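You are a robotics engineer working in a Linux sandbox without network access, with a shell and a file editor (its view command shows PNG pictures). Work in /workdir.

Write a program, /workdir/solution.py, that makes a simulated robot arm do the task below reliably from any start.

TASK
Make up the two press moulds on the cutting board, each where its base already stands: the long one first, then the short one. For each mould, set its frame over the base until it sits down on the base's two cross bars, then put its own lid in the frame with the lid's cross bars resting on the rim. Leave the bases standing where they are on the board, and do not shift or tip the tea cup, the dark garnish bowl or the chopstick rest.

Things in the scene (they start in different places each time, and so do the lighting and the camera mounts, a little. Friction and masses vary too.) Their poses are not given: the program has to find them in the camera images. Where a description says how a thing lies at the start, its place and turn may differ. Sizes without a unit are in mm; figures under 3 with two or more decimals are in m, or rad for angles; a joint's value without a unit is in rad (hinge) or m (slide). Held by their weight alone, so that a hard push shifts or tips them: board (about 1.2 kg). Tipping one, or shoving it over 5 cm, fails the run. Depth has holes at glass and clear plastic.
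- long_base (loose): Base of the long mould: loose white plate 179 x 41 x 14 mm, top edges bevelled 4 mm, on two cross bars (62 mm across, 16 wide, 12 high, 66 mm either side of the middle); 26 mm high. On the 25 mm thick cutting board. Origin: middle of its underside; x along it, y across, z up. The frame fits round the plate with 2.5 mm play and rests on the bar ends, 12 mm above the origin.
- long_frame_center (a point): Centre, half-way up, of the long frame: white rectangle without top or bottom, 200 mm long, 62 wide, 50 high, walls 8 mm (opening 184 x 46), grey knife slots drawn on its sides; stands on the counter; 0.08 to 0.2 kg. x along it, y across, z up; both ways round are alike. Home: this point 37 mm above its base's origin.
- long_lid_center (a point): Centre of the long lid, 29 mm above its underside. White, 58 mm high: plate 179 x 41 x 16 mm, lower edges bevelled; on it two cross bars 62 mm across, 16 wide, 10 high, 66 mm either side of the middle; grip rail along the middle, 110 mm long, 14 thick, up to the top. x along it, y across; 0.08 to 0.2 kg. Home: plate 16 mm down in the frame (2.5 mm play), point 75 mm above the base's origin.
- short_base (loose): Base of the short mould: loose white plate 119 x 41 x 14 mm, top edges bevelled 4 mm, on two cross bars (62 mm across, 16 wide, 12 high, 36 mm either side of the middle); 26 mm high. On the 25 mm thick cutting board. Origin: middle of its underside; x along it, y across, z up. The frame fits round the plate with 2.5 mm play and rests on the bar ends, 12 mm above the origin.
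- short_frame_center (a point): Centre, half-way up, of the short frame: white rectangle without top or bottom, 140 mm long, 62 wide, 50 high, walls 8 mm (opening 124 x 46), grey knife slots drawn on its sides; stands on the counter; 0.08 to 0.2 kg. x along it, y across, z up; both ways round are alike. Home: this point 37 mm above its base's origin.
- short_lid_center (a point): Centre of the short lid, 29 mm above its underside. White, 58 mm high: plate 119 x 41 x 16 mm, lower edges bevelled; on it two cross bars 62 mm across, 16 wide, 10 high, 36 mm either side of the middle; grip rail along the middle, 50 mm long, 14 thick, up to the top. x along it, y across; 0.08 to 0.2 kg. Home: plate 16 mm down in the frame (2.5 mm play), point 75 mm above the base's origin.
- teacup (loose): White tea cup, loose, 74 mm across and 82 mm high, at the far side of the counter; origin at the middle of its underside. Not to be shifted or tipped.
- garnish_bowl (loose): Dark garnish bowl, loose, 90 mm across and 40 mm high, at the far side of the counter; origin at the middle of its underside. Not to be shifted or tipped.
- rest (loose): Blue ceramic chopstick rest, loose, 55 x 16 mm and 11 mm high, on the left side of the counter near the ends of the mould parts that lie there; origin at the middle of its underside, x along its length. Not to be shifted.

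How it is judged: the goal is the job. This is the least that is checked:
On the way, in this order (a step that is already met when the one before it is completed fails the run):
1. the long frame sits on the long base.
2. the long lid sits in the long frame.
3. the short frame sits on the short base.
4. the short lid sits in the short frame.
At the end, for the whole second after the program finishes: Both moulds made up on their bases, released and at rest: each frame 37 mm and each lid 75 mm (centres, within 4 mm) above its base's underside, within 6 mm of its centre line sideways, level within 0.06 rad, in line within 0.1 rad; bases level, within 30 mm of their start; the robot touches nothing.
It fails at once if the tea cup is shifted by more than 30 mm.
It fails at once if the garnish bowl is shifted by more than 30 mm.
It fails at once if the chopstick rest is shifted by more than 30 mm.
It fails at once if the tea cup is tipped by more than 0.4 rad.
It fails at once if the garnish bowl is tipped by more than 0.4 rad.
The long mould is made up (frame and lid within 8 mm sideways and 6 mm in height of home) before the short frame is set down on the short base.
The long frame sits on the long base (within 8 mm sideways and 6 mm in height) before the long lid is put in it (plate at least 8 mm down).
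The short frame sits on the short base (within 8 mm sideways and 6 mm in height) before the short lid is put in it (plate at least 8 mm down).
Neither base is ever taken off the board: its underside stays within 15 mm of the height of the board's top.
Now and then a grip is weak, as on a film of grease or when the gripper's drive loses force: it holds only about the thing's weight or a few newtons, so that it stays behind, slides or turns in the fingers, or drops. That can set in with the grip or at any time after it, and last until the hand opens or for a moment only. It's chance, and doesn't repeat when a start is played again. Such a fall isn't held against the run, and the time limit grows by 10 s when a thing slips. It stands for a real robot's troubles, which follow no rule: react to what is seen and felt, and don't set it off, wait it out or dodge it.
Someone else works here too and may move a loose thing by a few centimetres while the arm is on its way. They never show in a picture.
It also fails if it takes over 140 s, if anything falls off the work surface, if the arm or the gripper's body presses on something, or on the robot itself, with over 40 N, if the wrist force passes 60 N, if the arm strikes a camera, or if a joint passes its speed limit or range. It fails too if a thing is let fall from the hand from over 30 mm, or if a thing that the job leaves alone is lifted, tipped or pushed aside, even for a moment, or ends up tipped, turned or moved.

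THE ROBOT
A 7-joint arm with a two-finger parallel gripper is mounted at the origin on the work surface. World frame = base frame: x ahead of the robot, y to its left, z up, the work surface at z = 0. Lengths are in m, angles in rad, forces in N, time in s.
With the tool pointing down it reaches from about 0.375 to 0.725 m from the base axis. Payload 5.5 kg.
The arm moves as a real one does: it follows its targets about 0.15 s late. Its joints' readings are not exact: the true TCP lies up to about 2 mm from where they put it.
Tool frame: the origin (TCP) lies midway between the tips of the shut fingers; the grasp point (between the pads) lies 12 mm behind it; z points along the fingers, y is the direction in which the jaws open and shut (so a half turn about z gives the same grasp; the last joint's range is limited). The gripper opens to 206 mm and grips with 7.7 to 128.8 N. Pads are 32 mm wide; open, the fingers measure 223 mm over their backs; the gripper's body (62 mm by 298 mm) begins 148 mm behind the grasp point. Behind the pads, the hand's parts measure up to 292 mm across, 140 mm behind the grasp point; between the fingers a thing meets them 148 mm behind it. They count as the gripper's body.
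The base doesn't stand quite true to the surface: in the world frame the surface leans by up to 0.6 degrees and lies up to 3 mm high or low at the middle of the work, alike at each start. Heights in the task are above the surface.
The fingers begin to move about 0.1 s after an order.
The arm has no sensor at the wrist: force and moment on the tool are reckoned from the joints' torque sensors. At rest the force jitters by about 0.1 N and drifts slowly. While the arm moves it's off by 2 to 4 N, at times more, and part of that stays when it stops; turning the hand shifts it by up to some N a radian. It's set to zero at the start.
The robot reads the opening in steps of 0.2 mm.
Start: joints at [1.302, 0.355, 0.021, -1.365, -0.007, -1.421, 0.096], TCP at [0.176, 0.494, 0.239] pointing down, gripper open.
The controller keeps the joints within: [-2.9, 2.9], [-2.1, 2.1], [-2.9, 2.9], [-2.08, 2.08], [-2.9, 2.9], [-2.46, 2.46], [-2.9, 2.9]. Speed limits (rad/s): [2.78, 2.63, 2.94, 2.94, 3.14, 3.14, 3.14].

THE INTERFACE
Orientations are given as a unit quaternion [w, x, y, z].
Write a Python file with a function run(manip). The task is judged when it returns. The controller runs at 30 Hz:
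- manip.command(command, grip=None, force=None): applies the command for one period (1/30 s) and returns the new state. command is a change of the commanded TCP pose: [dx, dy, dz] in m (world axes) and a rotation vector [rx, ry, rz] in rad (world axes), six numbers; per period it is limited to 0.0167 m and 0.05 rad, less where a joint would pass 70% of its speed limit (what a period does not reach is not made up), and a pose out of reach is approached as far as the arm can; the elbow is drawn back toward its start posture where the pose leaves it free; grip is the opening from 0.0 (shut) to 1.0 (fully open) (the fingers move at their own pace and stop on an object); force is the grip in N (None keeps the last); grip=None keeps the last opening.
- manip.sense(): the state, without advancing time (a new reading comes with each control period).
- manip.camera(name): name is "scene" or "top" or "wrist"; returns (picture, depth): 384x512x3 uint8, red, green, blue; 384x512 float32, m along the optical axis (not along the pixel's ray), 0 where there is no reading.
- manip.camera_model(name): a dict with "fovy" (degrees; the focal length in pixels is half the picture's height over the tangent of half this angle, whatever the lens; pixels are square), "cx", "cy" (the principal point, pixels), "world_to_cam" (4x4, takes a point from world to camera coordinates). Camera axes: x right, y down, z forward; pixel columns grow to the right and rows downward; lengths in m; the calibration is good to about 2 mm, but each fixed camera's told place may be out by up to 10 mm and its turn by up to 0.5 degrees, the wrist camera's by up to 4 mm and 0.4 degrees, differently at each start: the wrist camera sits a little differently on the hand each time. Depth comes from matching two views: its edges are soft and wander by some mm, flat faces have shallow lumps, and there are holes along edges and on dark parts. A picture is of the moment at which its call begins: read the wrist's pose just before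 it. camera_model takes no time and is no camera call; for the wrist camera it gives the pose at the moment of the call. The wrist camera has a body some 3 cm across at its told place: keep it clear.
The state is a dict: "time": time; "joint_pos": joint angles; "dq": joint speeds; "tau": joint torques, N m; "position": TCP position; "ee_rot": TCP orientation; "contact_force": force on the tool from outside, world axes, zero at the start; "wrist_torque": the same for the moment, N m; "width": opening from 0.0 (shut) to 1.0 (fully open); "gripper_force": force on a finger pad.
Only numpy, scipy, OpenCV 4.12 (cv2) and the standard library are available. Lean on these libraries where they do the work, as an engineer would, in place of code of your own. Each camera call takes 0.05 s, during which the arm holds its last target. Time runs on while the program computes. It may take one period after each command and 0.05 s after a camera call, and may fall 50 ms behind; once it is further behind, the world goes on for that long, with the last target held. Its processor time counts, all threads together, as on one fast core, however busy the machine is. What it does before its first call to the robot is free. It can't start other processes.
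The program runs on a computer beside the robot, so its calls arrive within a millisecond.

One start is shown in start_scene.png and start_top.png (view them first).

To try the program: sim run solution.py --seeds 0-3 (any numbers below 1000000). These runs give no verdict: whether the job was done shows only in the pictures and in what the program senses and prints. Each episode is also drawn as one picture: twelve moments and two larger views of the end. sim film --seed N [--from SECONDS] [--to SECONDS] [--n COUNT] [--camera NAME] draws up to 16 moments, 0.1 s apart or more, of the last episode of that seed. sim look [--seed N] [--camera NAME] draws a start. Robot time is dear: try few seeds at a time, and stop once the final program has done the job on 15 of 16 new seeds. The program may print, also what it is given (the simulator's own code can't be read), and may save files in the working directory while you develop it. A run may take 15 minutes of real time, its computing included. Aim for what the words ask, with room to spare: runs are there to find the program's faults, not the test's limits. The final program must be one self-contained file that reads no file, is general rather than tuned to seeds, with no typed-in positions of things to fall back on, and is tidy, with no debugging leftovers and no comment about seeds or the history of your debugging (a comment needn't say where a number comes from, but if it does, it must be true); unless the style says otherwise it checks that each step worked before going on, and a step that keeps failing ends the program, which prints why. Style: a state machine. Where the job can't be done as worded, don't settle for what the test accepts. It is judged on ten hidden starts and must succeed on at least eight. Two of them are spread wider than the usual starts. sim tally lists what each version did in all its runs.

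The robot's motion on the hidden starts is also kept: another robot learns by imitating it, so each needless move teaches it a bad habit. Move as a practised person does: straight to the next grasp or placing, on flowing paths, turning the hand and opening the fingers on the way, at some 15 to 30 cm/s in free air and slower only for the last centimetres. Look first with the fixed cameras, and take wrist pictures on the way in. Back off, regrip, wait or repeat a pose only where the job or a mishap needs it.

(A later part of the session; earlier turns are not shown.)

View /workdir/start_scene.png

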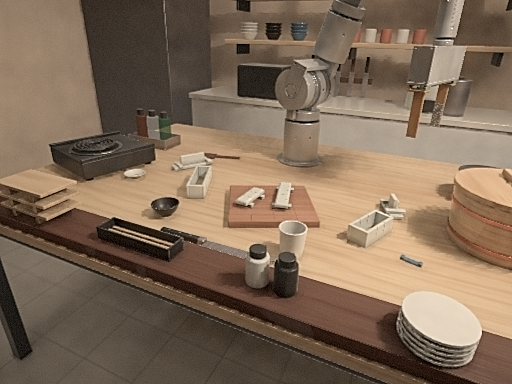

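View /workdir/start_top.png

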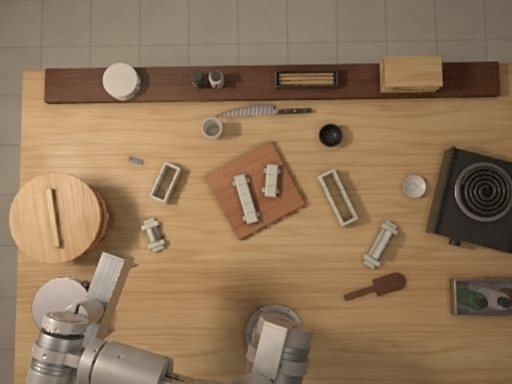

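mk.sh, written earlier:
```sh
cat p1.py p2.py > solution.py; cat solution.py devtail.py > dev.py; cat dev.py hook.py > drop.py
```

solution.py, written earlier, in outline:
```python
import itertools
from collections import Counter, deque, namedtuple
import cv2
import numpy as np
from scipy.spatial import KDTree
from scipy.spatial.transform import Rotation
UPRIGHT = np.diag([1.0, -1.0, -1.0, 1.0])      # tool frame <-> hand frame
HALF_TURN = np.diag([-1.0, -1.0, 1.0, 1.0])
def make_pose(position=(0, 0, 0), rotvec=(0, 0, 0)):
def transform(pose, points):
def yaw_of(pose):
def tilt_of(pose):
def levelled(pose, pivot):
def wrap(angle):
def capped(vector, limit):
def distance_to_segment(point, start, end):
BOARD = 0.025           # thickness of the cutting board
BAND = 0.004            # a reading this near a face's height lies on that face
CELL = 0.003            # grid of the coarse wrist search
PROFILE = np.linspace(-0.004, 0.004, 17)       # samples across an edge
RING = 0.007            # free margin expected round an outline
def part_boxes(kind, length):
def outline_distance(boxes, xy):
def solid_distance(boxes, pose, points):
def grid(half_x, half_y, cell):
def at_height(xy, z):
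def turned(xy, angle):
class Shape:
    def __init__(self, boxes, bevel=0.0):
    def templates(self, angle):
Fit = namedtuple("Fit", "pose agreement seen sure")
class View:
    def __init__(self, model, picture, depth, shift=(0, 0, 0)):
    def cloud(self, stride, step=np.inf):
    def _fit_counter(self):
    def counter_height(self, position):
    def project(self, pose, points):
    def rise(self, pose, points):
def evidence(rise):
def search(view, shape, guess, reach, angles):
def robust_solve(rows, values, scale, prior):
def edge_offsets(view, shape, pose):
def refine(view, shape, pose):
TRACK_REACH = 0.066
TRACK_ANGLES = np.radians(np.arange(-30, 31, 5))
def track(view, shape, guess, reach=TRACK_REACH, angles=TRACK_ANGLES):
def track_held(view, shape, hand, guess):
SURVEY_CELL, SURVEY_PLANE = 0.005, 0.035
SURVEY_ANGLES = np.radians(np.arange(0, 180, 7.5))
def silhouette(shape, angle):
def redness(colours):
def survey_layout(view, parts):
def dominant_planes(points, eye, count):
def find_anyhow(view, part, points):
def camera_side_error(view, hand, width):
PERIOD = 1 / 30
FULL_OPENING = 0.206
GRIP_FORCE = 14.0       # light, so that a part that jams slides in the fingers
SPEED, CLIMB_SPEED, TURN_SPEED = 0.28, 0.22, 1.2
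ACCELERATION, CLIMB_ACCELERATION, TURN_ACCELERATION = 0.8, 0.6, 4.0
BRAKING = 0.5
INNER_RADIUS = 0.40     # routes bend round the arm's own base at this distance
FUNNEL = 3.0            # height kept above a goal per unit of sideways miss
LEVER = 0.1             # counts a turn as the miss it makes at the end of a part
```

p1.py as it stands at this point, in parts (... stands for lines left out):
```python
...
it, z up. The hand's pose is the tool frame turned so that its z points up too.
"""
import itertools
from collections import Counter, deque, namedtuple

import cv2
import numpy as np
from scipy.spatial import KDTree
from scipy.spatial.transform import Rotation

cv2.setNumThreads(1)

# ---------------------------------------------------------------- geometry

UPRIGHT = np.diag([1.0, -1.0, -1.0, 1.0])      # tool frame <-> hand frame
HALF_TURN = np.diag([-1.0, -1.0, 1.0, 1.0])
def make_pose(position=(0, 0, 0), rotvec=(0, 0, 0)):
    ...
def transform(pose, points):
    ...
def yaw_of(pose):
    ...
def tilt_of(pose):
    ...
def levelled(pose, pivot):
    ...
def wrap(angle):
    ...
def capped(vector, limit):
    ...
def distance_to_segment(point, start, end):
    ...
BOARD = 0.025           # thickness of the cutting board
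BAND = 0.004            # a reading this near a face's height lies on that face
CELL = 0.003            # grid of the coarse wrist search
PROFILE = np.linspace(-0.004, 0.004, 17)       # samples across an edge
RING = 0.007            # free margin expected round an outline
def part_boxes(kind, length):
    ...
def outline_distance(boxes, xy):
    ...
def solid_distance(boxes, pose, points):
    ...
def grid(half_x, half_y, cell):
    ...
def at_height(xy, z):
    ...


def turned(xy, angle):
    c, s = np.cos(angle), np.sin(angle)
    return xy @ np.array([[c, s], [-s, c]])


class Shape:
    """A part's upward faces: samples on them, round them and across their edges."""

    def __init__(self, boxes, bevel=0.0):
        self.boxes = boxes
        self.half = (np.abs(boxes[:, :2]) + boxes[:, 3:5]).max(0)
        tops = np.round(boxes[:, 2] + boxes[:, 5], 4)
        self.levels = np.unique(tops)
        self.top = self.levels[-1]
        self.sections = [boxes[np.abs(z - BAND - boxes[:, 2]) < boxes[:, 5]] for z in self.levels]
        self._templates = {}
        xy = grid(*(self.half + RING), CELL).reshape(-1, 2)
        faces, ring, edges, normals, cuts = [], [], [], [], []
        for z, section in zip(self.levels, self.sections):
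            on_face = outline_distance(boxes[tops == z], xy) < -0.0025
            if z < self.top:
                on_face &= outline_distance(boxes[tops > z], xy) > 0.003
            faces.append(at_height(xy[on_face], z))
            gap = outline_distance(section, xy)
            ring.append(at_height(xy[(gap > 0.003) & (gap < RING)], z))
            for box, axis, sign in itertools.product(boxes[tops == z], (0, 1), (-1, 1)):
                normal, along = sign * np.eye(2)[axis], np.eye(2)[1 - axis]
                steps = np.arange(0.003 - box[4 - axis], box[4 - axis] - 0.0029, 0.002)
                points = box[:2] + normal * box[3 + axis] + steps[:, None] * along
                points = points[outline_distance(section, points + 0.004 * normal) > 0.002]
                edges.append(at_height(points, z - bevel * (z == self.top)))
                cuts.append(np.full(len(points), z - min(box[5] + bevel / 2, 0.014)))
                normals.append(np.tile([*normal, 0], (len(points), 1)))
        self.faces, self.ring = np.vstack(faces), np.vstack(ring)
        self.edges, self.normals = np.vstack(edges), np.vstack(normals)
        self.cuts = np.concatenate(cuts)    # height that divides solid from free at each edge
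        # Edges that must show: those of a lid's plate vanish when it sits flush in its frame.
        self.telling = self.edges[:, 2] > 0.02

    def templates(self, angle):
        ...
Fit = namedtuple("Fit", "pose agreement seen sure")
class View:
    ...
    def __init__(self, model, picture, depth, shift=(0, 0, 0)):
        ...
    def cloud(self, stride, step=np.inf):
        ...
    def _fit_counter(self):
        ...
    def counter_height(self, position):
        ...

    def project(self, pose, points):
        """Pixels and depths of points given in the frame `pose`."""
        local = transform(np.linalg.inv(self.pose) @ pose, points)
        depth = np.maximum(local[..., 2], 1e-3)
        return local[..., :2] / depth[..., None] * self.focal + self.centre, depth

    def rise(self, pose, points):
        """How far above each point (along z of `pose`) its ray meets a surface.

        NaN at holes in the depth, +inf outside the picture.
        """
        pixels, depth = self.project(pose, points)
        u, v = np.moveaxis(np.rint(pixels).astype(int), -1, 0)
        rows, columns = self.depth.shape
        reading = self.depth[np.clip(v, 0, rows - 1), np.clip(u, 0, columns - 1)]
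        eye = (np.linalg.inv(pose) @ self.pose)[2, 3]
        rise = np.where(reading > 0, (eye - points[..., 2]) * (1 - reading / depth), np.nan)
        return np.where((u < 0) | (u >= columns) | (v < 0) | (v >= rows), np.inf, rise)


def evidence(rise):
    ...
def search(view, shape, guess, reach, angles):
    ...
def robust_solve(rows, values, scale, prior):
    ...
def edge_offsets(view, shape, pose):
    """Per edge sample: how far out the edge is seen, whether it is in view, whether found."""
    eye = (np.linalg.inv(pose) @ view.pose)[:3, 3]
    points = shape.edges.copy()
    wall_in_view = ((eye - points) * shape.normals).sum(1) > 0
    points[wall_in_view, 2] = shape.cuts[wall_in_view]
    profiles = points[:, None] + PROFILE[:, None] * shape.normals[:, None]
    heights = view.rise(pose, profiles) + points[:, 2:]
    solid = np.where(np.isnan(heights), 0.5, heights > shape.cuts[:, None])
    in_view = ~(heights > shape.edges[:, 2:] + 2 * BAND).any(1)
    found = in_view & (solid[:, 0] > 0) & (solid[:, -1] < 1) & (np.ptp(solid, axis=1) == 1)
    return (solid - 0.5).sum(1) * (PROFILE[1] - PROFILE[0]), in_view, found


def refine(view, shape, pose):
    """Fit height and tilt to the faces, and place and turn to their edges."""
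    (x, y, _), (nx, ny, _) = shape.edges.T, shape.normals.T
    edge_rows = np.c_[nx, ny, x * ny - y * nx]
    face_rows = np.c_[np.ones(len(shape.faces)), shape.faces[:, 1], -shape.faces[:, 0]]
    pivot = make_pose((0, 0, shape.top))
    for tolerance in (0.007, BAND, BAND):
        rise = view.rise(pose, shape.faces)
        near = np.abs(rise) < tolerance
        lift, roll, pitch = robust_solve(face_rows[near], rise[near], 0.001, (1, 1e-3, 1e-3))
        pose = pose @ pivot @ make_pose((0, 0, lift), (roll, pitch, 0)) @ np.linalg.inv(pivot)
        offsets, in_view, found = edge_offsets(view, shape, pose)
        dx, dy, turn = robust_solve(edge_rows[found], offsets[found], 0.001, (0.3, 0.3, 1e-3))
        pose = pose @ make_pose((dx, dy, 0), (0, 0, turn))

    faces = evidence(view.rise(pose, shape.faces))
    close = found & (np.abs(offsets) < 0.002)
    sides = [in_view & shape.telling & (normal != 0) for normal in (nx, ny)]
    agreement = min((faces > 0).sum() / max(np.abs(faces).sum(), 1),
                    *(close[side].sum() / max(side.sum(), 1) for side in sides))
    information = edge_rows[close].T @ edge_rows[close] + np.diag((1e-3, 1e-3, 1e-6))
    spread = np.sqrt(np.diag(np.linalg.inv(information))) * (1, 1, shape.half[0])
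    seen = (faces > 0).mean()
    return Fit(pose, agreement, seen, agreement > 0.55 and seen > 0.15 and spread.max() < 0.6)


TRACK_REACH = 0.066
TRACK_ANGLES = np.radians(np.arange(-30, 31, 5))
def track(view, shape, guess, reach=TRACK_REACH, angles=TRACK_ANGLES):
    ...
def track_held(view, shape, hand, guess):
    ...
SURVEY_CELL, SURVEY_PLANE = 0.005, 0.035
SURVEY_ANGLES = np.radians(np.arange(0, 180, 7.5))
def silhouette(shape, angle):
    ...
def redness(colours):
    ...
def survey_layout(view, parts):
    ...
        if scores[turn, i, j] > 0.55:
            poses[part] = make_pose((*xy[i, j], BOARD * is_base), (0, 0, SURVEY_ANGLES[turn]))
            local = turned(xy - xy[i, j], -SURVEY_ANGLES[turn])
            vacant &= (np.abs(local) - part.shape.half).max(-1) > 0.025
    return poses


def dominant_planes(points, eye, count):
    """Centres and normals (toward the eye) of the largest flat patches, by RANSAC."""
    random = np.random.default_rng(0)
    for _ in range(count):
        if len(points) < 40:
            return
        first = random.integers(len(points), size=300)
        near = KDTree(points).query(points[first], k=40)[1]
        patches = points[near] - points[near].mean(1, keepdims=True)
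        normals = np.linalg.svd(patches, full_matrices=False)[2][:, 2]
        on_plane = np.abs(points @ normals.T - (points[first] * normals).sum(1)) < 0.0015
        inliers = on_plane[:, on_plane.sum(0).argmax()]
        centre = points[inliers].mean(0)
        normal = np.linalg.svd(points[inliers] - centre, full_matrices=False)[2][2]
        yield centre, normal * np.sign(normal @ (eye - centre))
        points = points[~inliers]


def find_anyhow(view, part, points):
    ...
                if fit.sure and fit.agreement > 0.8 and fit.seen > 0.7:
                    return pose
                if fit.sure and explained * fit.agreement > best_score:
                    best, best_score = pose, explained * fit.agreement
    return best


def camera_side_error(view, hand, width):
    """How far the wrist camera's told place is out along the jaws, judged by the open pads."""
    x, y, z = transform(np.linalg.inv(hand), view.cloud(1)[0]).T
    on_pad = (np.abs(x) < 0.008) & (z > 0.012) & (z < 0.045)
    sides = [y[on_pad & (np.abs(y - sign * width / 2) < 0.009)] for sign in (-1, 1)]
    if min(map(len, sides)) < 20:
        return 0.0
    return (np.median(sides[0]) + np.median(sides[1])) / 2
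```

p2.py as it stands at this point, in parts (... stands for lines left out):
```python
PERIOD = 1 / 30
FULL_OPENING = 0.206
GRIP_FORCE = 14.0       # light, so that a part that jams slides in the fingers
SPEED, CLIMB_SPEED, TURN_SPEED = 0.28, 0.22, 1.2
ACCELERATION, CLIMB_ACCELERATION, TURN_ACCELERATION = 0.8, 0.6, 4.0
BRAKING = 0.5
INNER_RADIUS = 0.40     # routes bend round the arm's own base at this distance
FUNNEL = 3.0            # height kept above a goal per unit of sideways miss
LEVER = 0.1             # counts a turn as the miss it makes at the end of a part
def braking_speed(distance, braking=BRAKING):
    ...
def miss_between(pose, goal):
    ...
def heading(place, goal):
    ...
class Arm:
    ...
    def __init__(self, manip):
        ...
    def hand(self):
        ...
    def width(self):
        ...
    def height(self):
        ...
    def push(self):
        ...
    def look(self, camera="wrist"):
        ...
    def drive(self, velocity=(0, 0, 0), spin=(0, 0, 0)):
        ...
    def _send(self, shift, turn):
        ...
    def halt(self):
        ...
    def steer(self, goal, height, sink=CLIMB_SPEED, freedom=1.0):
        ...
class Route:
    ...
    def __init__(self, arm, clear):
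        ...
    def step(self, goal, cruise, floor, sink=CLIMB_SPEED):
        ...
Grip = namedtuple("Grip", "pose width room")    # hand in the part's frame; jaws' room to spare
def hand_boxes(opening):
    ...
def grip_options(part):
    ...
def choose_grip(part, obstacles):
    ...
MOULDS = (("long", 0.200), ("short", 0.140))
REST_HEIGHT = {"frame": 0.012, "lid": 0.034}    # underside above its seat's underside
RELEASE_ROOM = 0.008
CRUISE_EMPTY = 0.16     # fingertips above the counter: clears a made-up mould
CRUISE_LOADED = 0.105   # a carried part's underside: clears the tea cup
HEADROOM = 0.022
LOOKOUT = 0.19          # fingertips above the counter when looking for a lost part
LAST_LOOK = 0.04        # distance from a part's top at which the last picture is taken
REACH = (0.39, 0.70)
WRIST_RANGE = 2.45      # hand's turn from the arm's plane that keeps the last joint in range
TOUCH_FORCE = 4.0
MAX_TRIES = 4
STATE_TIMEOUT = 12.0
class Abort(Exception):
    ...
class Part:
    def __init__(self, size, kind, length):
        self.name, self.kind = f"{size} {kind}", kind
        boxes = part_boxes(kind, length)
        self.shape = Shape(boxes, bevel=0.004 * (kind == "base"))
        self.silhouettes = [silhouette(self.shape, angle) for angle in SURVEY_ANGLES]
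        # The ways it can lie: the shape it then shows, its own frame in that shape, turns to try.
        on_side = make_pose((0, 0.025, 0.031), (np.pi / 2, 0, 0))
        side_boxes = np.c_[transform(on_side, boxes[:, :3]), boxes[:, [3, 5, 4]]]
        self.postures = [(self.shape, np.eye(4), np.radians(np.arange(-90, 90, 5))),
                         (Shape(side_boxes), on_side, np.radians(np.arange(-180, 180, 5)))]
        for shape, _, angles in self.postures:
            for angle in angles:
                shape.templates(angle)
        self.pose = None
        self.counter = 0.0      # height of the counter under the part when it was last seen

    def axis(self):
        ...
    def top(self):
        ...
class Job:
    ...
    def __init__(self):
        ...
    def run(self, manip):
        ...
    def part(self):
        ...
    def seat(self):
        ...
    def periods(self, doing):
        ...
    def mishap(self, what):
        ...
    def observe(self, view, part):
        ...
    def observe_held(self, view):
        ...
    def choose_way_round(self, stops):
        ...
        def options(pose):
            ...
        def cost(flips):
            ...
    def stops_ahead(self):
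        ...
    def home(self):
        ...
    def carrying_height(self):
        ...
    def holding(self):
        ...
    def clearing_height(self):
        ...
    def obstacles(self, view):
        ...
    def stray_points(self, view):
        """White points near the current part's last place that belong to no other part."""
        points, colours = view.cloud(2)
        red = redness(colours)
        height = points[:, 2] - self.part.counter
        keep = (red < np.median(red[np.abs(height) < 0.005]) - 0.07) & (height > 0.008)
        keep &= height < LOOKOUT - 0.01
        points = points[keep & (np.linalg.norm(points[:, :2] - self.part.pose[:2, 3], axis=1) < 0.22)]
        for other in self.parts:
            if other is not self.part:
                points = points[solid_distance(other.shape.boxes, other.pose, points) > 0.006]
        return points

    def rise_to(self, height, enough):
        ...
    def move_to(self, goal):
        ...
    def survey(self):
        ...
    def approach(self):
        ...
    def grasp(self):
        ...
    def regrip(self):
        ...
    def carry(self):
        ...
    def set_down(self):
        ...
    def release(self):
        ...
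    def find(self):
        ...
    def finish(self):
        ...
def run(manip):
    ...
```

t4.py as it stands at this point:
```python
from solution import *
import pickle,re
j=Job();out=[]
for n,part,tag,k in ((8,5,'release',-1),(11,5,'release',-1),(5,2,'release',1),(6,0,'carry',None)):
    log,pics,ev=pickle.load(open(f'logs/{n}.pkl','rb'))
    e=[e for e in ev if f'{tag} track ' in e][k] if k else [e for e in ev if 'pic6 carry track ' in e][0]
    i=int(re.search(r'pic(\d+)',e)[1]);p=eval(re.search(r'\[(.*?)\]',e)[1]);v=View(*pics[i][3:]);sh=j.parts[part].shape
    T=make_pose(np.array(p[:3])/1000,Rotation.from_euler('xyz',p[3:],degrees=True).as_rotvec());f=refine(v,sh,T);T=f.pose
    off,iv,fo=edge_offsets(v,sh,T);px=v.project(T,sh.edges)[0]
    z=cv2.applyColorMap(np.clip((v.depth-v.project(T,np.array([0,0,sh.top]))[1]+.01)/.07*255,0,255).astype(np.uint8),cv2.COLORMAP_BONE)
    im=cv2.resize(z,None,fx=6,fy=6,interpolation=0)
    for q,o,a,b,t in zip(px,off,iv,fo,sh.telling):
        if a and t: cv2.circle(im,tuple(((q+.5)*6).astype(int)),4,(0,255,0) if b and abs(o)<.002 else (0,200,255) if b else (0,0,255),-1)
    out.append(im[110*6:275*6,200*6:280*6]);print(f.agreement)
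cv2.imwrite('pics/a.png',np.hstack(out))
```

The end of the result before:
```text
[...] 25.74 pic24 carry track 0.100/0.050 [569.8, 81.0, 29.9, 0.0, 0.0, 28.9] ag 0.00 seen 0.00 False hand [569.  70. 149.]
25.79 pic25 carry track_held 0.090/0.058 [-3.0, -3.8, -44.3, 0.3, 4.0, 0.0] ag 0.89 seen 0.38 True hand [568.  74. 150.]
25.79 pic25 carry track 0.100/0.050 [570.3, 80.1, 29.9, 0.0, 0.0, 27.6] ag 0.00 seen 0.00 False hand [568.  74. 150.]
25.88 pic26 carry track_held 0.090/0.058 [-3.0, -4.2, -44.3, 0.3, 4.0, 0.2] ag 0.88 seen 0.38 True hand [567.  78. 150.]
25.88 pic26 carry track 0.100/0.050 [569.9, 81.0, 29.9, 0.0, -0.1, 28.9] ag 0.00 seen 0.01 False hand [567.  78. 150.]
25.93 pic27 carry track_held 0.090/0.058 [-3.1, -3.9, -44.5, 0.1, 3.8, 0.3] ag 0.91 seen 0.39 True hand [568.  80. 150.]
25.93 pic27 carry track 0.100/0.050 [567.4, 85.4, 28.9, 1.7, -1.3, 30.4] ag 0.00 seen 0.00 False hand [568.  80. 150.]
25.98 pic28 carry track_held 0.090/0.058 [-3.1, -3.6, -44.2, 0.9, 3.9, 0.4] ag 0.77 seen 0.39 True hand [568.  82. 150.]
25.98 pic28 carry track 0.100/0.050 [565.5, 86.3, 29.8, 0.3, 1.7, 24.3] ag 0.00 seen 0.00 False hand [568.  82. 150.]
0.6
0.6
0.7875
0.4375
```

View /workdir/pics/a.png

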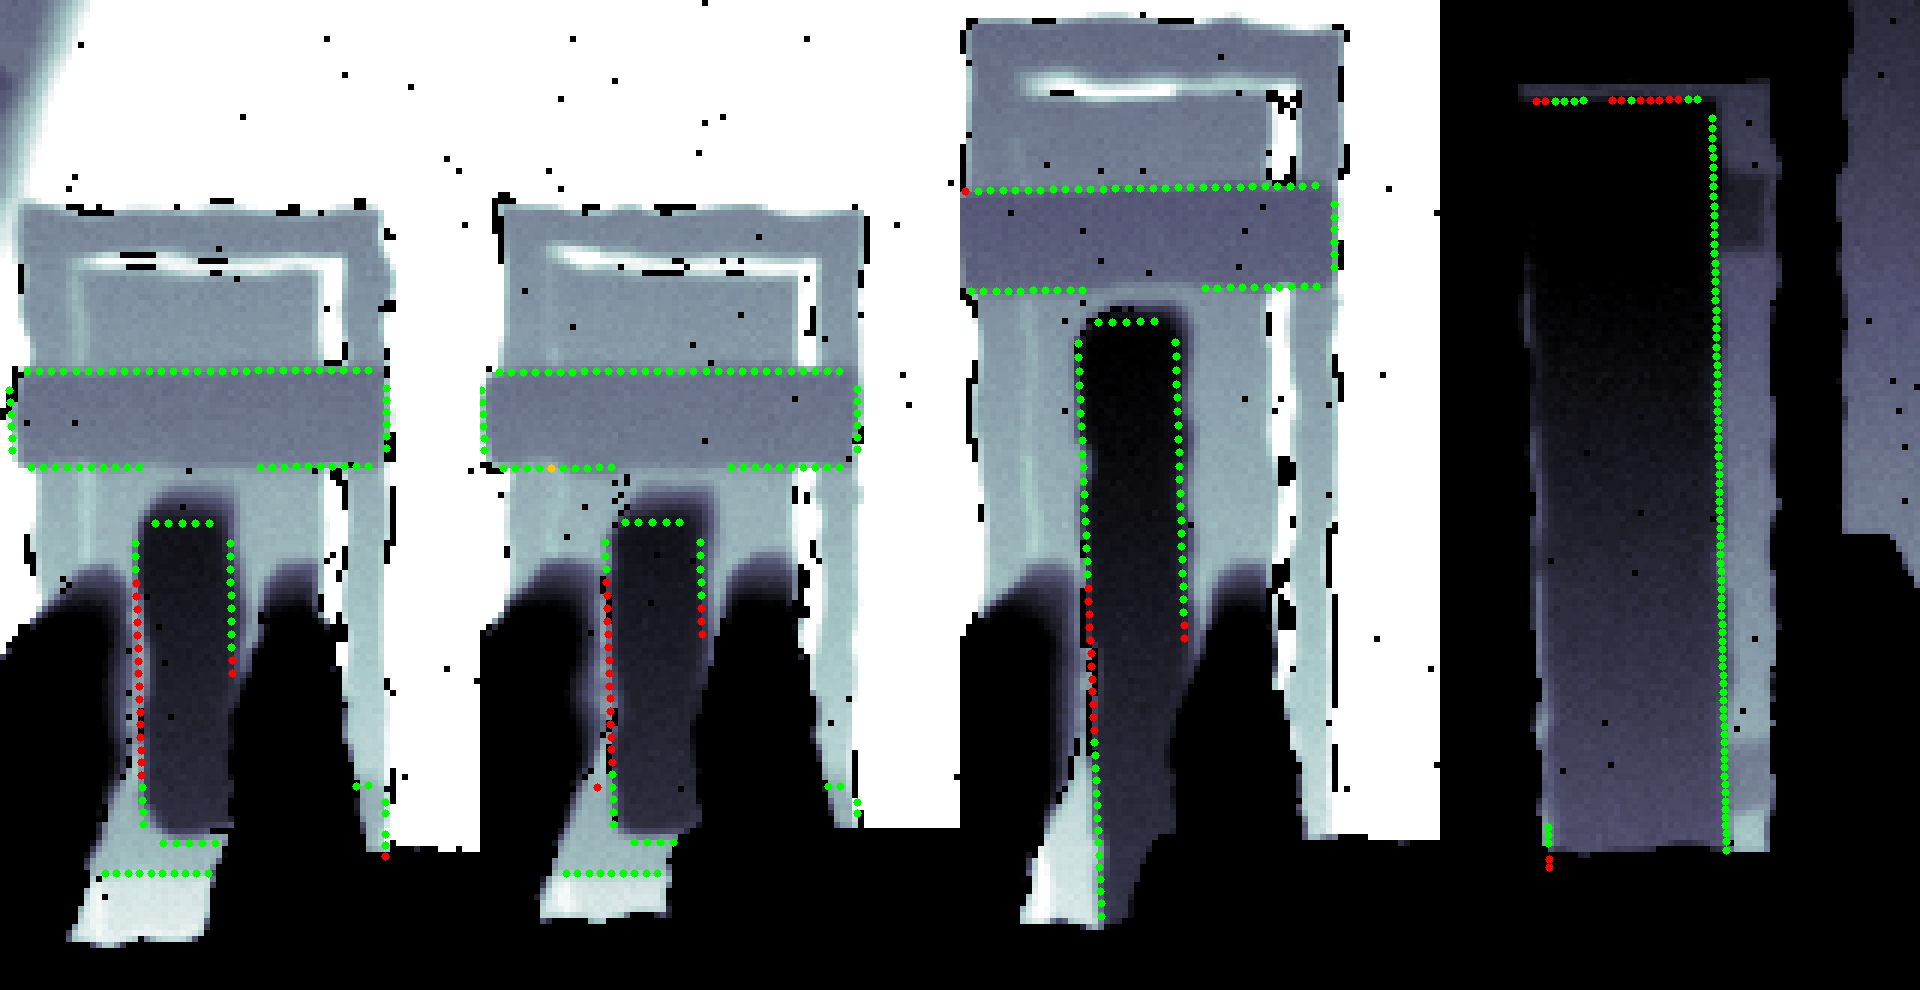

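```bash
cd /workdir; python3 - <<'E'
s=open('p1.py').read()
def rep(a,b):
    global s
    assert s.count(a)==1,(s.count(a),a)
    s=s.replace(a,b)
rep('''    in_view = ~(heights > shape.edges[:, 2:] + 2 * BAND).any(1)
''','''    beyond = view.rise(pose, points + 0.007 * shape.normals) + points[:, 2]
    in_view = ~(np.c_[heights, beyond] > shape.edges[:, 2:] + 2 * BAND).any(1)
    solid *= np.cumprod(solid > 0, axis=1)      # what stands past a gap is something else
''')
rep("(solid[:, -1] < 1) & (np.ptp(solid, axis=1) == 1)","(solid[:, -1] < 1) & (solid.max(1) == 1)")
rep("seen > 0.15","seen > 0.12")
a=s.index("def dominant_planes");b=s.index("def camera_side_error")
s=s[:a]+'''def fit_points(view, shape, pose, points):
    """Fit a part that lies any way to points (ICP); returns its pose and a score."""
    for scales in ((0.012, 0.008, 0.006, 0.004), (0.004, 0.003, 0.002, 0.002, 0.0015)):
        eye = (np.linalg.inv(pose) @ view.pose)[:3, 3]
        facing = ((eye - shape.skin) * shape.skin_normals).sum(1) > 0.03
        skin, normals = shape.skin[facing], shape.skin_normals[facing]
        tree = KDTree(skin)
        for scale in scales:
            local = transform(np.linalg.inv(pose), points)
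            distance, nearest = tree.query(local)
            offset = local - skin[nearest]
            direction = np.where(distance[:, None] > SKIN, offset / distance[:, None], normals[nearest])
            errors = (offset * direction).sum(1)
            rows = np.c_[direction, np.cross(skin[nearest], direction)]
            weighted = rows.T / (1 + (errors / scale) ** 2) ** 1.5
            damping = np.diag([1, 1, 1, 1e-3, 1e-3, 1e-3])
            step = np.linalg.solve(weighted @ rows + damping, weighted @ errors)
            pose = pose @ make_pose(step[:3], step[3:])
    pixels, depth = view.project(pose, skin)
    behind = view.reading(pixels) - depth
    seen_through = (behind > 0.008).sum() / max((behind > -0.004).sum(), 1)
    return pose, (np.abs(errors) < 0.0015).sum() * (1 - 4 * seen_through)


def find_anyhow(view, shape, points):
    """Pose of a part that lies at any roll among stray white points; None if nothing fits."""
    if len(points) < 100:
        return None
    tree = KDTree(points)
    labels = connected_components(tree.sparse_distance_matrix(tree, 0.008), directed=False)[1]
    best, best_score = None, 0
    for label, size in Counter(labels).most_common(3):
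        if size < 100:
            break
        stride = size // 300 + 1
        heap = points[labels == label][::stride]
        along = np.linalg.svd(heap - heap.mean(0), full_matrices=False)[2][0]
        lie = Rotation.from_euler("ZY", (np.arctan2(along[1], along[0]), -np.arcsin(along[2])))
        centre = lie.apply(np.percentile(lie.inv().apply(heap), (2, 98), axis=0).mean(0))
        for roll in np.radians(np.arange(-165, 180, 30)):
            guess = make_pose(centre - (0, 0, 0.01), (lie * Rotation.from_euler("x", roll)).as_rotvec())
            pose, score = fit_points(view, shape, guess @ make_pose((0, 0, -0.024)), heap)
            print("   ",size,round(roll,1),round(score/len(heap),2),np.degrees(Rotation.from_matrix(pose[:3,:3]).as_euler('xyz')).round()) if DEBUG else 0
            if score > 0.35 * len(heap) and score * stride > best_score:
                best, best_score = pose, score * stride
    return best
DEBUG=0

'''+s[b:]
rep('''        u, v = np.moveaxis(np.rint(pixels).astype(int), -1, 0)
        rows, columns = self.depth.shape
        reading = self.depth[np.clip(v, 0, rows - 1), np.clip(u, 0, columns - 1)]
        eye = (np.linalg.inv(pose) @ self.pose)[2, 3]
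        rise = np.where(reading > 0, (eye - points[..., 2]) * (1 - reading / depth), np.nan)
        return np.where((u < 0) | (u >= columns) | (v < 0) | (v >= rows), np.inf, rise)
''','''        eye = (np.linalg.inv(pose) @ self.pose)[2, 3]
        return (eye - points[..., 2]) * (1 - self.reading(pixels) / depth)
''')
rep('''        """How far above each point (along z of `pose`) its ray meets a surface.

        NaN at holes in the depth, +inf outside the picture.
        """
''','''        """How far above each point (along z of `pose`) its ray meets a surface."""
''')
rep('''    def rise(self''','''    def reading(self, pixels):
        """Depth at the pixels: NaN at holes, and 0, as if hidden, outside the picture."""
        u, v = np.moveaxis(np.rint(pixels).astype(int), -1, 0)
        rows, columns = self.depth.shape
        inside = (u >= 0) & (u < columns) & (v >= 0) & (v < rows)
        depth = self.depth[v * inside, u * inside]
        return np.where(inside, np.where(depth > 0, depth, np.nan), 0)

    def rise(self''')
rep('''        self.faces, self.ring = np.vstack(faces), np.vstack(ring)
''','''        self.faces = np.vstack(faces)
        self.skin, self.skin_normals = surface_samples(boxes)
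''')
rep('''            gap = outline_distance(section, xy)
            ring.append(at_height(xy[(gap > 0.003) & (gap < RING)], z))
''','')
rep("faces, ring, edges, normals, cuts = [], [], [], [], []","faces, edges, normals, cuts = [], [], [], []")
rep('''class Shape:
    """A part's upward faces: samples on them, round them and across their edges."""
''','''def surface_samples(boxes):
    """Points on the outside of the boxes, and their normals."""
    points, normals = [], []
    for box, axis, sign in itertools.product(boxes, range(3), (-1, 1)):
        normal, others = sign * np.eye(3)[axis], np.delete(np.eye(3), axis, 0)
        face = box[:3] + normal * box[3 + axis] + grid(*(others @ box[3:]), SKIN).reshape(-1, 2) @ others
        points.append(face[solid_distance(boxes, np.eye(4), face + 0.001 * normal) > 0.0005])
        normals.append(np.tile(normal, (len(points[-1]), 1)))
    return np.vstack(points), np.vstack(normals)


class Shape:
    """What a camera sees of a part: its upward faces, their edges, and its whole skin."""
''')
rep("PROFILE = ","SKIN = 0.003            # spacing of the samples on a part's surface\nPROFILE = ")
rep("from scipy.spatial import KDTree","from scipy.sparse.csgraph import connected_components\nfrom scipy.spatial import KDTree")
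open('p1.py','w').write(s)
s=open('p2.py').read()
a=s.index("        # The ways it can lie");b=s.index("        self.pose = None")
s=s[:a]+"        for angle in TRACK_ANGLES:\n            self.shape.templates(angle)\n"+s[b:]
rep("        points, colours = view.cloud(2)\n","        points, colours = view.cloud(2, step=0.012)\n")
open('p2.py','w').write(s)
E
sh mk.sh; python3 t4.py; cat > t5.py <<'E'
from solution import *
import solution,pickle,re,time,sys
solution.DEBUG=len(sys.argv)>1
out=[]
for n,i,k in ((13,11,0),(13,21,1),(14,7,0),(14,19,1),(15,9,0),(15,22,1),(15,33,2),(16,6,0),(16,12,0),(16,28,1)):
    log,pics,ev=pickle.load(open(f'logs/{n}.pkl','rb'))
    j=Job();o=survey_layout(View(*pics[1][3:]),j.parts)
    for p in o:p.pose=o[p]
    for _ in range(k):
        j.part.pose=j.home();j.steps.popleft()
    v=View(*pics[i][3:]);t=time.time()
    s=pics[i][2];H=make_pose(s['position'],Rotation.from_quat(s['ee_rot'],scalar_first=True).as_rotvec())@UPRIGHT
    j.part.pose=H@make_pose((.05,0,0));j.part.counter=v.counter_height(H[:3,3])
    for p in j.parts:
        if p is not j.part: j.observe(v,p)
    P=j.stray_points(v);T=find_anyhow(v,j.part.shape,P)
    print(n,i,len(P),round(time.time()-t,2),None if T is None else np.r_[T[:3,3]*1000,np.degrees(Rotation.from_matrix(T[:3,:3]).as_euler('xyz'))].round())
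    im=cv2.resize(v.picture[...,::-1],None,fx=2,fy=2)
    for q in v.project(np.eye(4),P)[0]: cv2.circle(im,tuple((q*2).astype(int)),1,(255,150,0),-1)
    if T is not None:
      for b in j.part.shape.boxes:
        C=np.array(list(itertools.product((-1,1),repeat=3)));q=(v.project(T,b[:3]+C*b[3:])[0]*2).astype(int)
        for a,c in itertools.combinations(range(8),2):
            if abs(C[a]-C[c]).sum()==2: cv2.line(im,tuple(q[a]),tuple(q[c]),(0,0,255))
    out.append(im[100:560,180:680])
while len(out)%4: out.append(out[0]*0)
cv2.imwrite('pics/a.png',np.vstack([np.hstack(out[i:i+4]) for i in range(0,len(out),4)]))
E
OMP_NUM_THREADS=1 python3 t5.py
```

View /workdir/pics/a.png

```text
0.90625
0.9859154929577465
0.9696969696969697
0.0
13 11 1223 0.36 [843.  53.   4. 168.  -0. -92.]
13 21 1544 0.44 [620. 175.  37. 128.   0. 136.]
14 7 259 0.25 [ 521.  -78.   74. -176.   11. -141.]
14 19 878 0.15 [ 572.   -4.   31.   39.    3. -148.]
15 9 2128 0.42 [615. -11.  81. 151.   1. 152.]
15 22 1522 0.49 [605. -32.  23.  -0.   0. 152.]
15 33 1361 0.4 None
16 6 1309 0.21 [ 469.  187.   56. -160.   -1. -169.]
16 12 310 0.18 None
16 28 1035 0.19 [ 495.  -48.   70.  -59.   -0. -159.]
```

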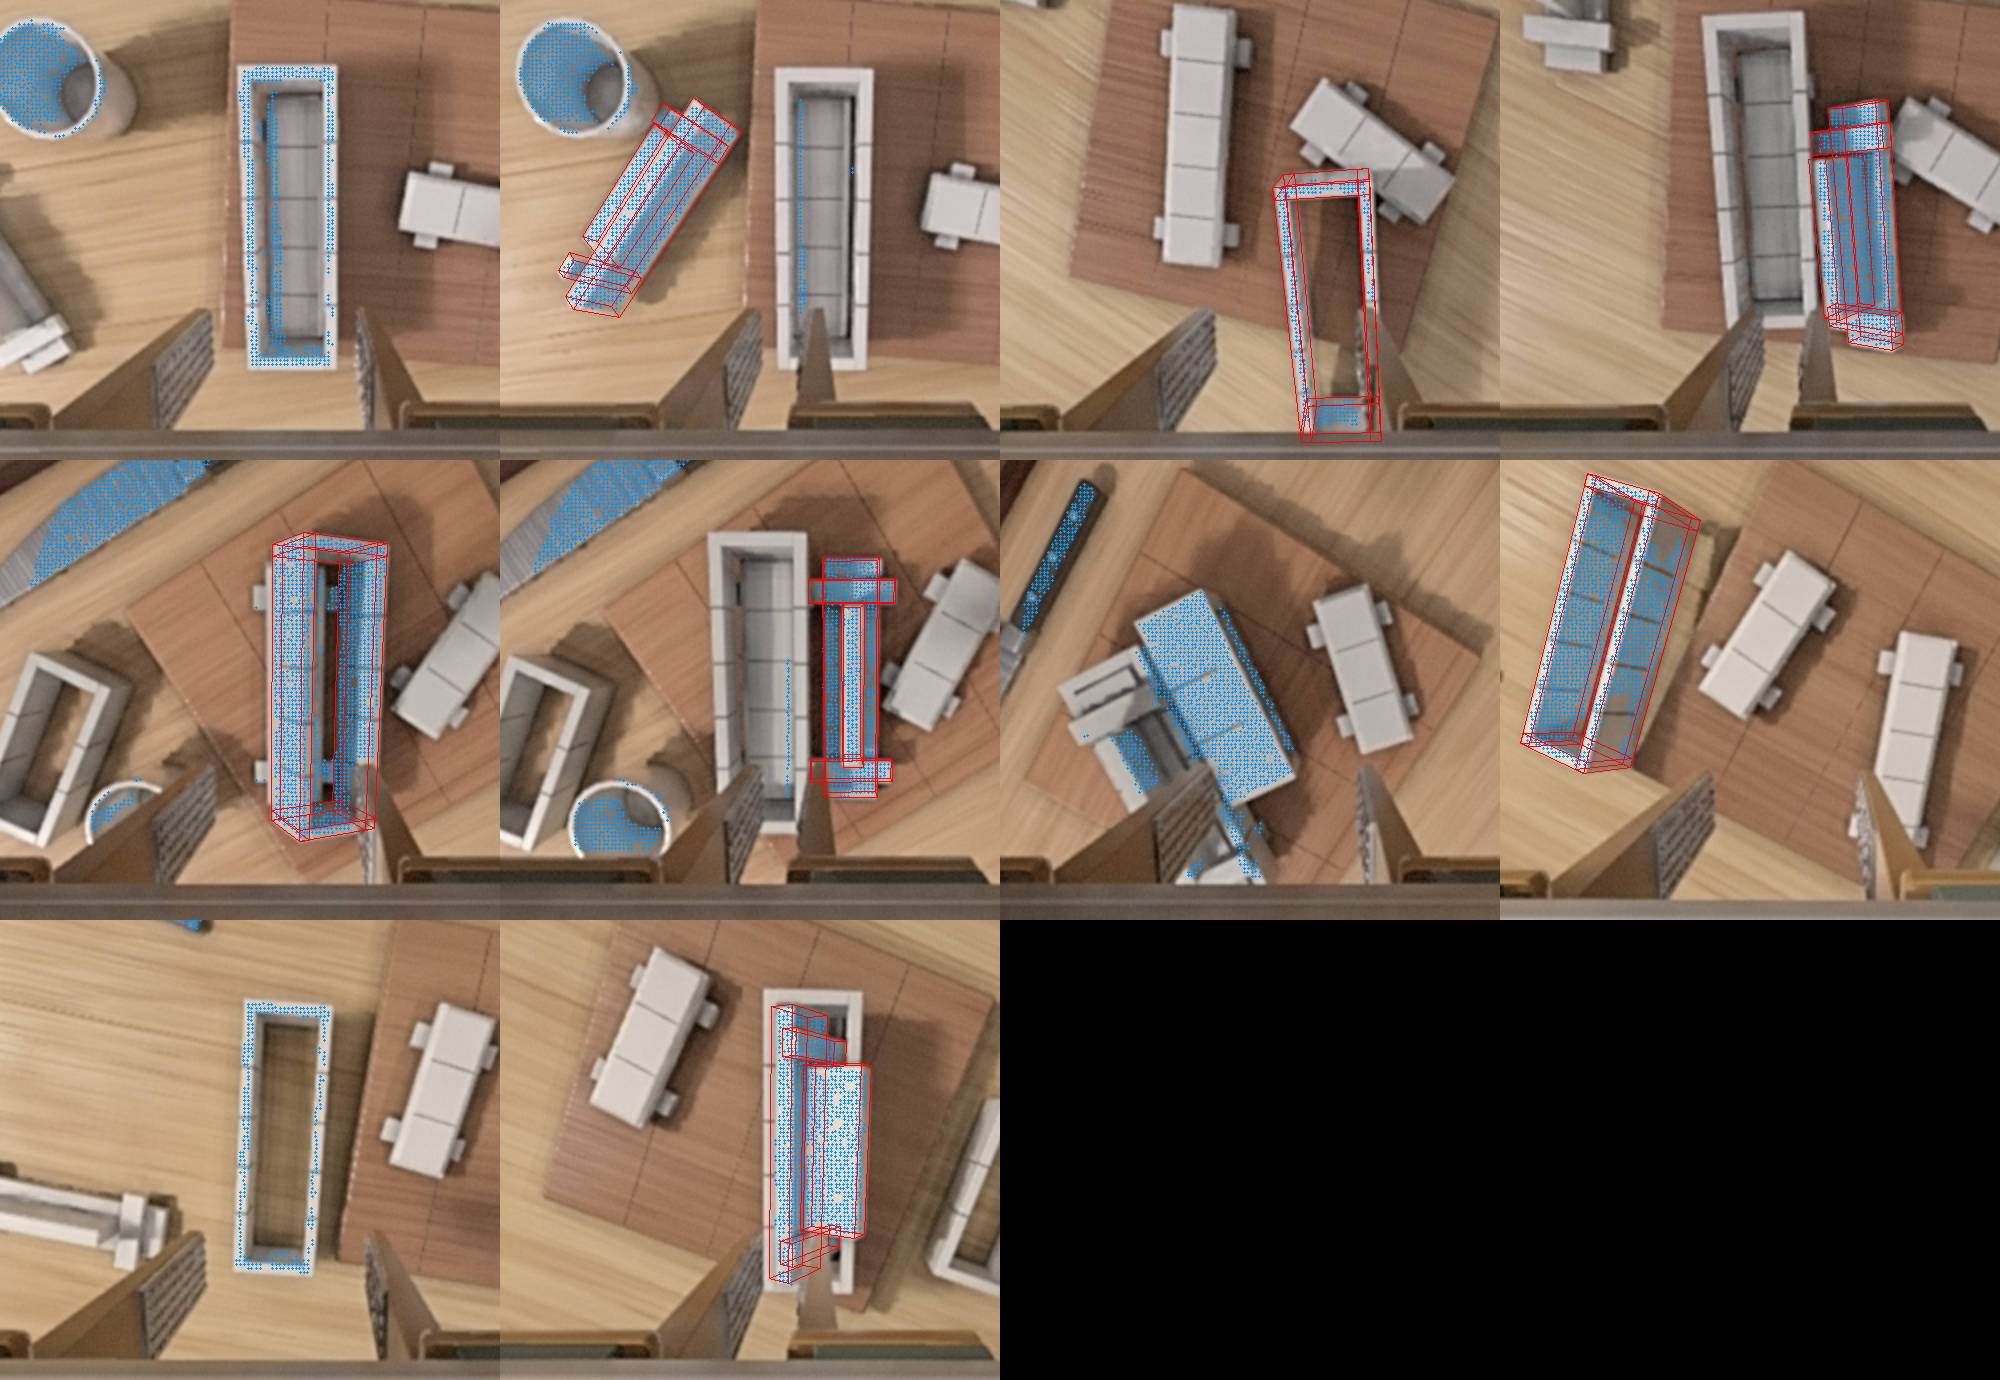

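```bash
cd /workdir; python3 - <<'E'
s=open('p1.py').read()
def rep(a,b):
    global s
    assert s.count(a)==1,(s.count(a),a)
    s=s.replace(a,b)
rep('''    def __init__(self, boxes, bevel=0.0):
        self.boxes = boxes
''','''    def __init__(self, kind, length):
        self.boxes = boxes = part_boxes(kind, length)
        bevel = 0.004 * (kind == "base")
''')
rep("self.telling = self.edges[:, 2] > 0.02",'self.telling = (self.edges[:, 2] > 0.02) | (kind != "lid")')
rep('''    behind = view.reading(pixels) - depth
    seen_through = (behind > 0.008).sum() / max((behind > -0.004).sum(), 1)
    return pose, (np.abs(errors) < 0.0015).sum() * (1 - 4 * seen_through)
''','''    nudges = np.array([(-1, -1), (-1, 1), (1, -1), (1, 1)])
    behind = view.reading(pixels + nudges[:, None]).min(0) - depth
    seen_through = (behind > 0.008).sum() / max((behind > -0.004).sum(), 1)
    buried = (transform(pose, shape.skin)[:, 2] < view.counter_height(pose[:3, 3]) - 0.006).mean()
    return pose, (np.abs(errors) < 0.002).sum() * (1 - 5 * seen_through - 10 * buried)
''')
rep("np.arange(-165, 180, 30)","np.arange(-180, 180, 22.5)")
rep('''            guess = make_pose(centre - (0, 0, 0.01), (lie * Rotation.from_euler("x", roll)).as_rotvec())
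            pose, score = fit_points(view, shape, guess @ make_pose((0, 0, -0.024)), heap)
''','''            guess = make_pose(centre, (lie * Rotation.from_euler("x", roll)).as_rotvec())
            guess = guess @ make_pose((0, 0, -0.024))
            guess[2, 3] += np.percentile(heap[:, 2], 98) - transform(guess, shape.skin)[:, 2].max()
            pose, score = fit_points(view, shape, guess, heap)
''')
open('p1.py','w').write(s)
s=open('p2.py').read()
rep('''        boxes = part_boxes(kind, length)
        self.shape = Shape(boxes, bevel=0.004 * (kind == "base"))
''','''        self.shape = Shape(kind, length)
''')
rep("(height > 0.008)","(height > 0.012)")
open('p2.py','w').write(s)
E
sh mk.sh; python3 t4.py; sed -i 's/    for _ in range(k):/    for p in j.parts:\n        for q in pics[2:i]: \n            if p.kind=="base" and q[1]=="carry": j.observe(View(*q[3:]),p)\n    for _ in range(k):/' t5.py; OMP_NUM_THREADS=1 python3 t5.py; cat > t6.py <<'E'
import pickle,numpy as np
from scipy.optimize import least_squares
L=[l[3] for n in (5,6,7,9) for l in pickle.load(open(f'logs/{n}.pkl','rb'))[0][::10]]
q=np.array([s['joint_pos'] for s in L]);p=np.array([s['position'] for s in L])
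f=lambda x:np.sqrt(x[0]**2+x[1]**2+2*x[0]*x[1]*np.cos(q[:,3]))-np.sqrt(p[:,0]**2+p[:,1]**2+(p[:,2]+x[2])**2)
r=least_squares(f,[.4,.39,.1]);print(r.x,np.abs(r.fun).max(),q.min(0),q.max(0))
E
python3 t6.py
```

```text
0.90625
0.9859154929577465
0.9696969696969697
0.75
13 11 1002 0.53 [603.  57.  33.   0.   0. 172.]
13 21 1410 0.55 [619. 176.  37. 127.   0. 136.]
14 7 259 0.27 [ 521.  -78.   74. -176.   11. -141.]
14 19 1163 0.27 [ 572.   -4.   31.   39.    3. -148.]
15 9 1934 0.54 [626.   9.  37. -29.   1. 152.]
15 22 1445 0.56 None
15 33 1010 0.33 [654. -26.  53. -90.   0. 151.]
16 6 1264 0.15 [ 469.  187.   56. -160.   -1. -169.]
16 12 270 0.22 [ 466.  185.   47. -180.    0. -172.]
16 28 1035 0.24 [ 496.  -48.   70.  -59.   -0. -159.]
[0.43115379 0.43113546 0.19095407] 0.040383840829909645 [-0.68072117  0.15777702 -0.54820308 -1.8896362  -0.25543967 -1.46503193
 -1.4826579 ] [ 1.3025376   0.85026864  0.4012162  -0.91822004  0.25107828 -0.79068763
  1.89818213]
```

```bash
cd /workdir; OMP_NUM_THREADS=1 python3 t5.py 1 | grep -B34 "^15 22" | head -40; cat > t6.py <<'E'
import pickle,numpy as np,itertools
from scipy.spatial.transform import Rotation as R
L=[l[3] for n in (5,6,14,16,15) for l in pickle.load(open(f'logs/{n}.pkl','rb'))[0][::5]]
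q=np.array([s['joint_pos'] for s in L]);p=np.array([s['position'] for s in L])
best=None
for sg in itertools.product((1,-1),repeat=3):
    Rs=[];r=R.identity()
    for i,(ax,s) in enumerate(zip('zyzyzyz',(1,1,1,sg[0],1,sg[1],sg[2]))):
        r=r*R.from_euler(ax,s*q[:,i]);Rs.append(r.as_matrix())
    A=np.concatenate([np.tile(np.eye(3)[:,2:],(len(q),1,1)),Rs[2],Rs[3][:,:,:1],Rs[4],Rs[5][:,:,[0,2]]],2).reshape(-1,10)
    x=np.linalg.lstsq(A,p.ravel(),rcond=None)[0];print(sg,np.abs(A@x-p.ravel()).max().round(4),x.round(3))
E
python3 t6.py
```

```text
    622 2.4 -1.59 [137.   2.  89.]
    622 2.7 -1.95 [-174.    5.   85.]
    478 -3.1 -0.2 [-180.    1.  152.]
    478 -2.7 -0.28 [-156.    1.  152.]
    478 -2.4 -0.16 [-150.    1.  152.]
    478 -2.0 0.17 [-134.   -0.  154.]
    478 -1.6 -0.46 [-63.   0. 153.]
    478 -1.2 -0.44 [-62.  -1. 154.]
    478 -0.8 -0.45 [-63.  -1. 154.]
    478 -0.4 -0.25 [-73.   2. 152.]
    478 0.0 -0.17 [  5. -11. 140.]
    478 0.4 -0.51 [ 72.   2. 153.]
    478 0.8 -0.36 [ 77.   3. 150.]
    478 1.2 -0.06 [ 63.   1. 152.]
    478 1.6 -0.04 [ 63.   1. 152.]
    478 2.0 0.23 [123.   1. 151.]
    478 2.4 -0.13 [153.   1. 152.]
    478 2.7 -0.21 [155.   1. 152.]
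    189 -3.1 -2.01 [ 137.   68. -158.]
    189 -2.7 -1.74 [-133.   58. -165.]
    189 -2.4 -1.76 [-140.   58. -170.]
    189 -2.0 -1.74 [-137.   60. -171.]
    189 -1.6 -2.56 [-119.   66. -164.]
    189 -1.2 -2.18 [ -77.   54. -164.]
    189 -0.8 -1.62 [ -14.   67. -125.]
    189 -0.4 -2.34 [  -1.   50. -174.]
    189 0.0 -2.81 [   5.   56. -175.]
    189 0.4 -3.21 [  13.   66. -170.]
    189 0.8 -3.44 [  24.   78. -155.]
    189 1.2 -2.26 [  61.   82. -108.]
    189 1.6 -1.77 [ 105.   55. -177.]
    189 2.0 -1.19 [111.  67. 174.]
    189 2.4 -3.13 [ 108.   71. -171.]
    189 2.7 -3.11 [ 111.   72. -171.]
15 22 1445 0.57 None
(1, 1, 1) 0.1084 [ 0.115  0.917 -0.146  0.115 -0.139  0.068  0.098  0.312  0.223 -0.115]
(1, 1, -1) 0.1084 [ 0.115  0.917 -0.146  0.115 -0.139  0.068  0.098  0.312  0.223 -0.115]
(1, -1, 1) 0.1062 [ 0.104  0.918 -0.138  0.141 -0.147  0.432  0.09   0.636  0.08  -0.234]
(1, -1, -1) 0.1062 [ 0.104  0.918 -0.138  0.141 -0.147  0.432  0.09   0.636  0.08  -0.234]
(-1, 1, 1) 0.0504 [ 0.254  0.01   0.019  0.504  0.016  0.746 -0.068  0.652 -0.287  0.277]
(-1, 1, -1) 0.0504 [ 0.254  0.01   0.019  0.504  0.016  0.746 -0.068  0.652 -0.287  0.277]
(-1, -1, 1) 0.0369 [ 0.343 -0.005  0.01   0.512  0.064 -0.042 -0.058  0.361  0.014  0.509]
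(-1, -1, -1) 0.0369 [ 0.343 -0.005  0.01   0.512  0.064 -0.042 -0.058  0.361  0.014  0.509]
```

```bash
cd /workdir; sed -i 's/Rs\[2\],Rs\[3\]\[:,:,:1\],Rs\[4\],Rs\[5\]\[:,:,\[0,2\]\]\],2).reshape(-1,10)/Rs[0][:,:,:2],Rs[1][:,:,:1],Rs[2],Rs[3][:,:,:1],Rs[4],Rs[5][:,:,[0,2]],Rs[6][:,:,:2]],2).reshape(-1,15)/' t6.py; python3 t6.py | tail -2
python3 - <<'E'
s=open('p1.py').read()
s=s.replace("tree = KDTree(points)\n","tree = KDTree(points[:, :2])\n").replace("sparse_distance_matrix(tree, 0.008)","sparse_distance_matrix(tree, 0.01)")
open('p1.py','w').write(s)
E
sh mk.sh;OMP_NUM_THREADS=1 python3 t5.py
```

```text
(-1, -1, -1) 0.0 [ 0.333 -0.     0.1    0.    -0.    -0.083  0.458 -0.     0.    -0.064
  0.365 -0.     0.469 -0.    -0.   ]
13 11 1002 0.54 [603.  57.  33.  -0.   0. 172.]
13 21 1410 0.49 [619. 176.  37. 127.   0. 136.]
14 7 259 0.27 [ 532.  -76.   25.    4.   11. -141.]
14 19 1163 0.3 None
15 9 1934 0.48 [626.   9.  37. -29.   1. 152.]
15 22 1445 0.48 [605. -31.  23.   0.   1. 153.]
15 33 1010 0.47 [630. -72.  54.  90.   0. 151.]
16 6 1264 0.32 [ 469.  187.   56. -160.   -1. -169.]
16 12 270 0.21 [ 465.  185.   47.  180.    0. -172.]
16 28 1035 0.3 [ 497.  -48.   70.  -59.   -0. -159.]
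```

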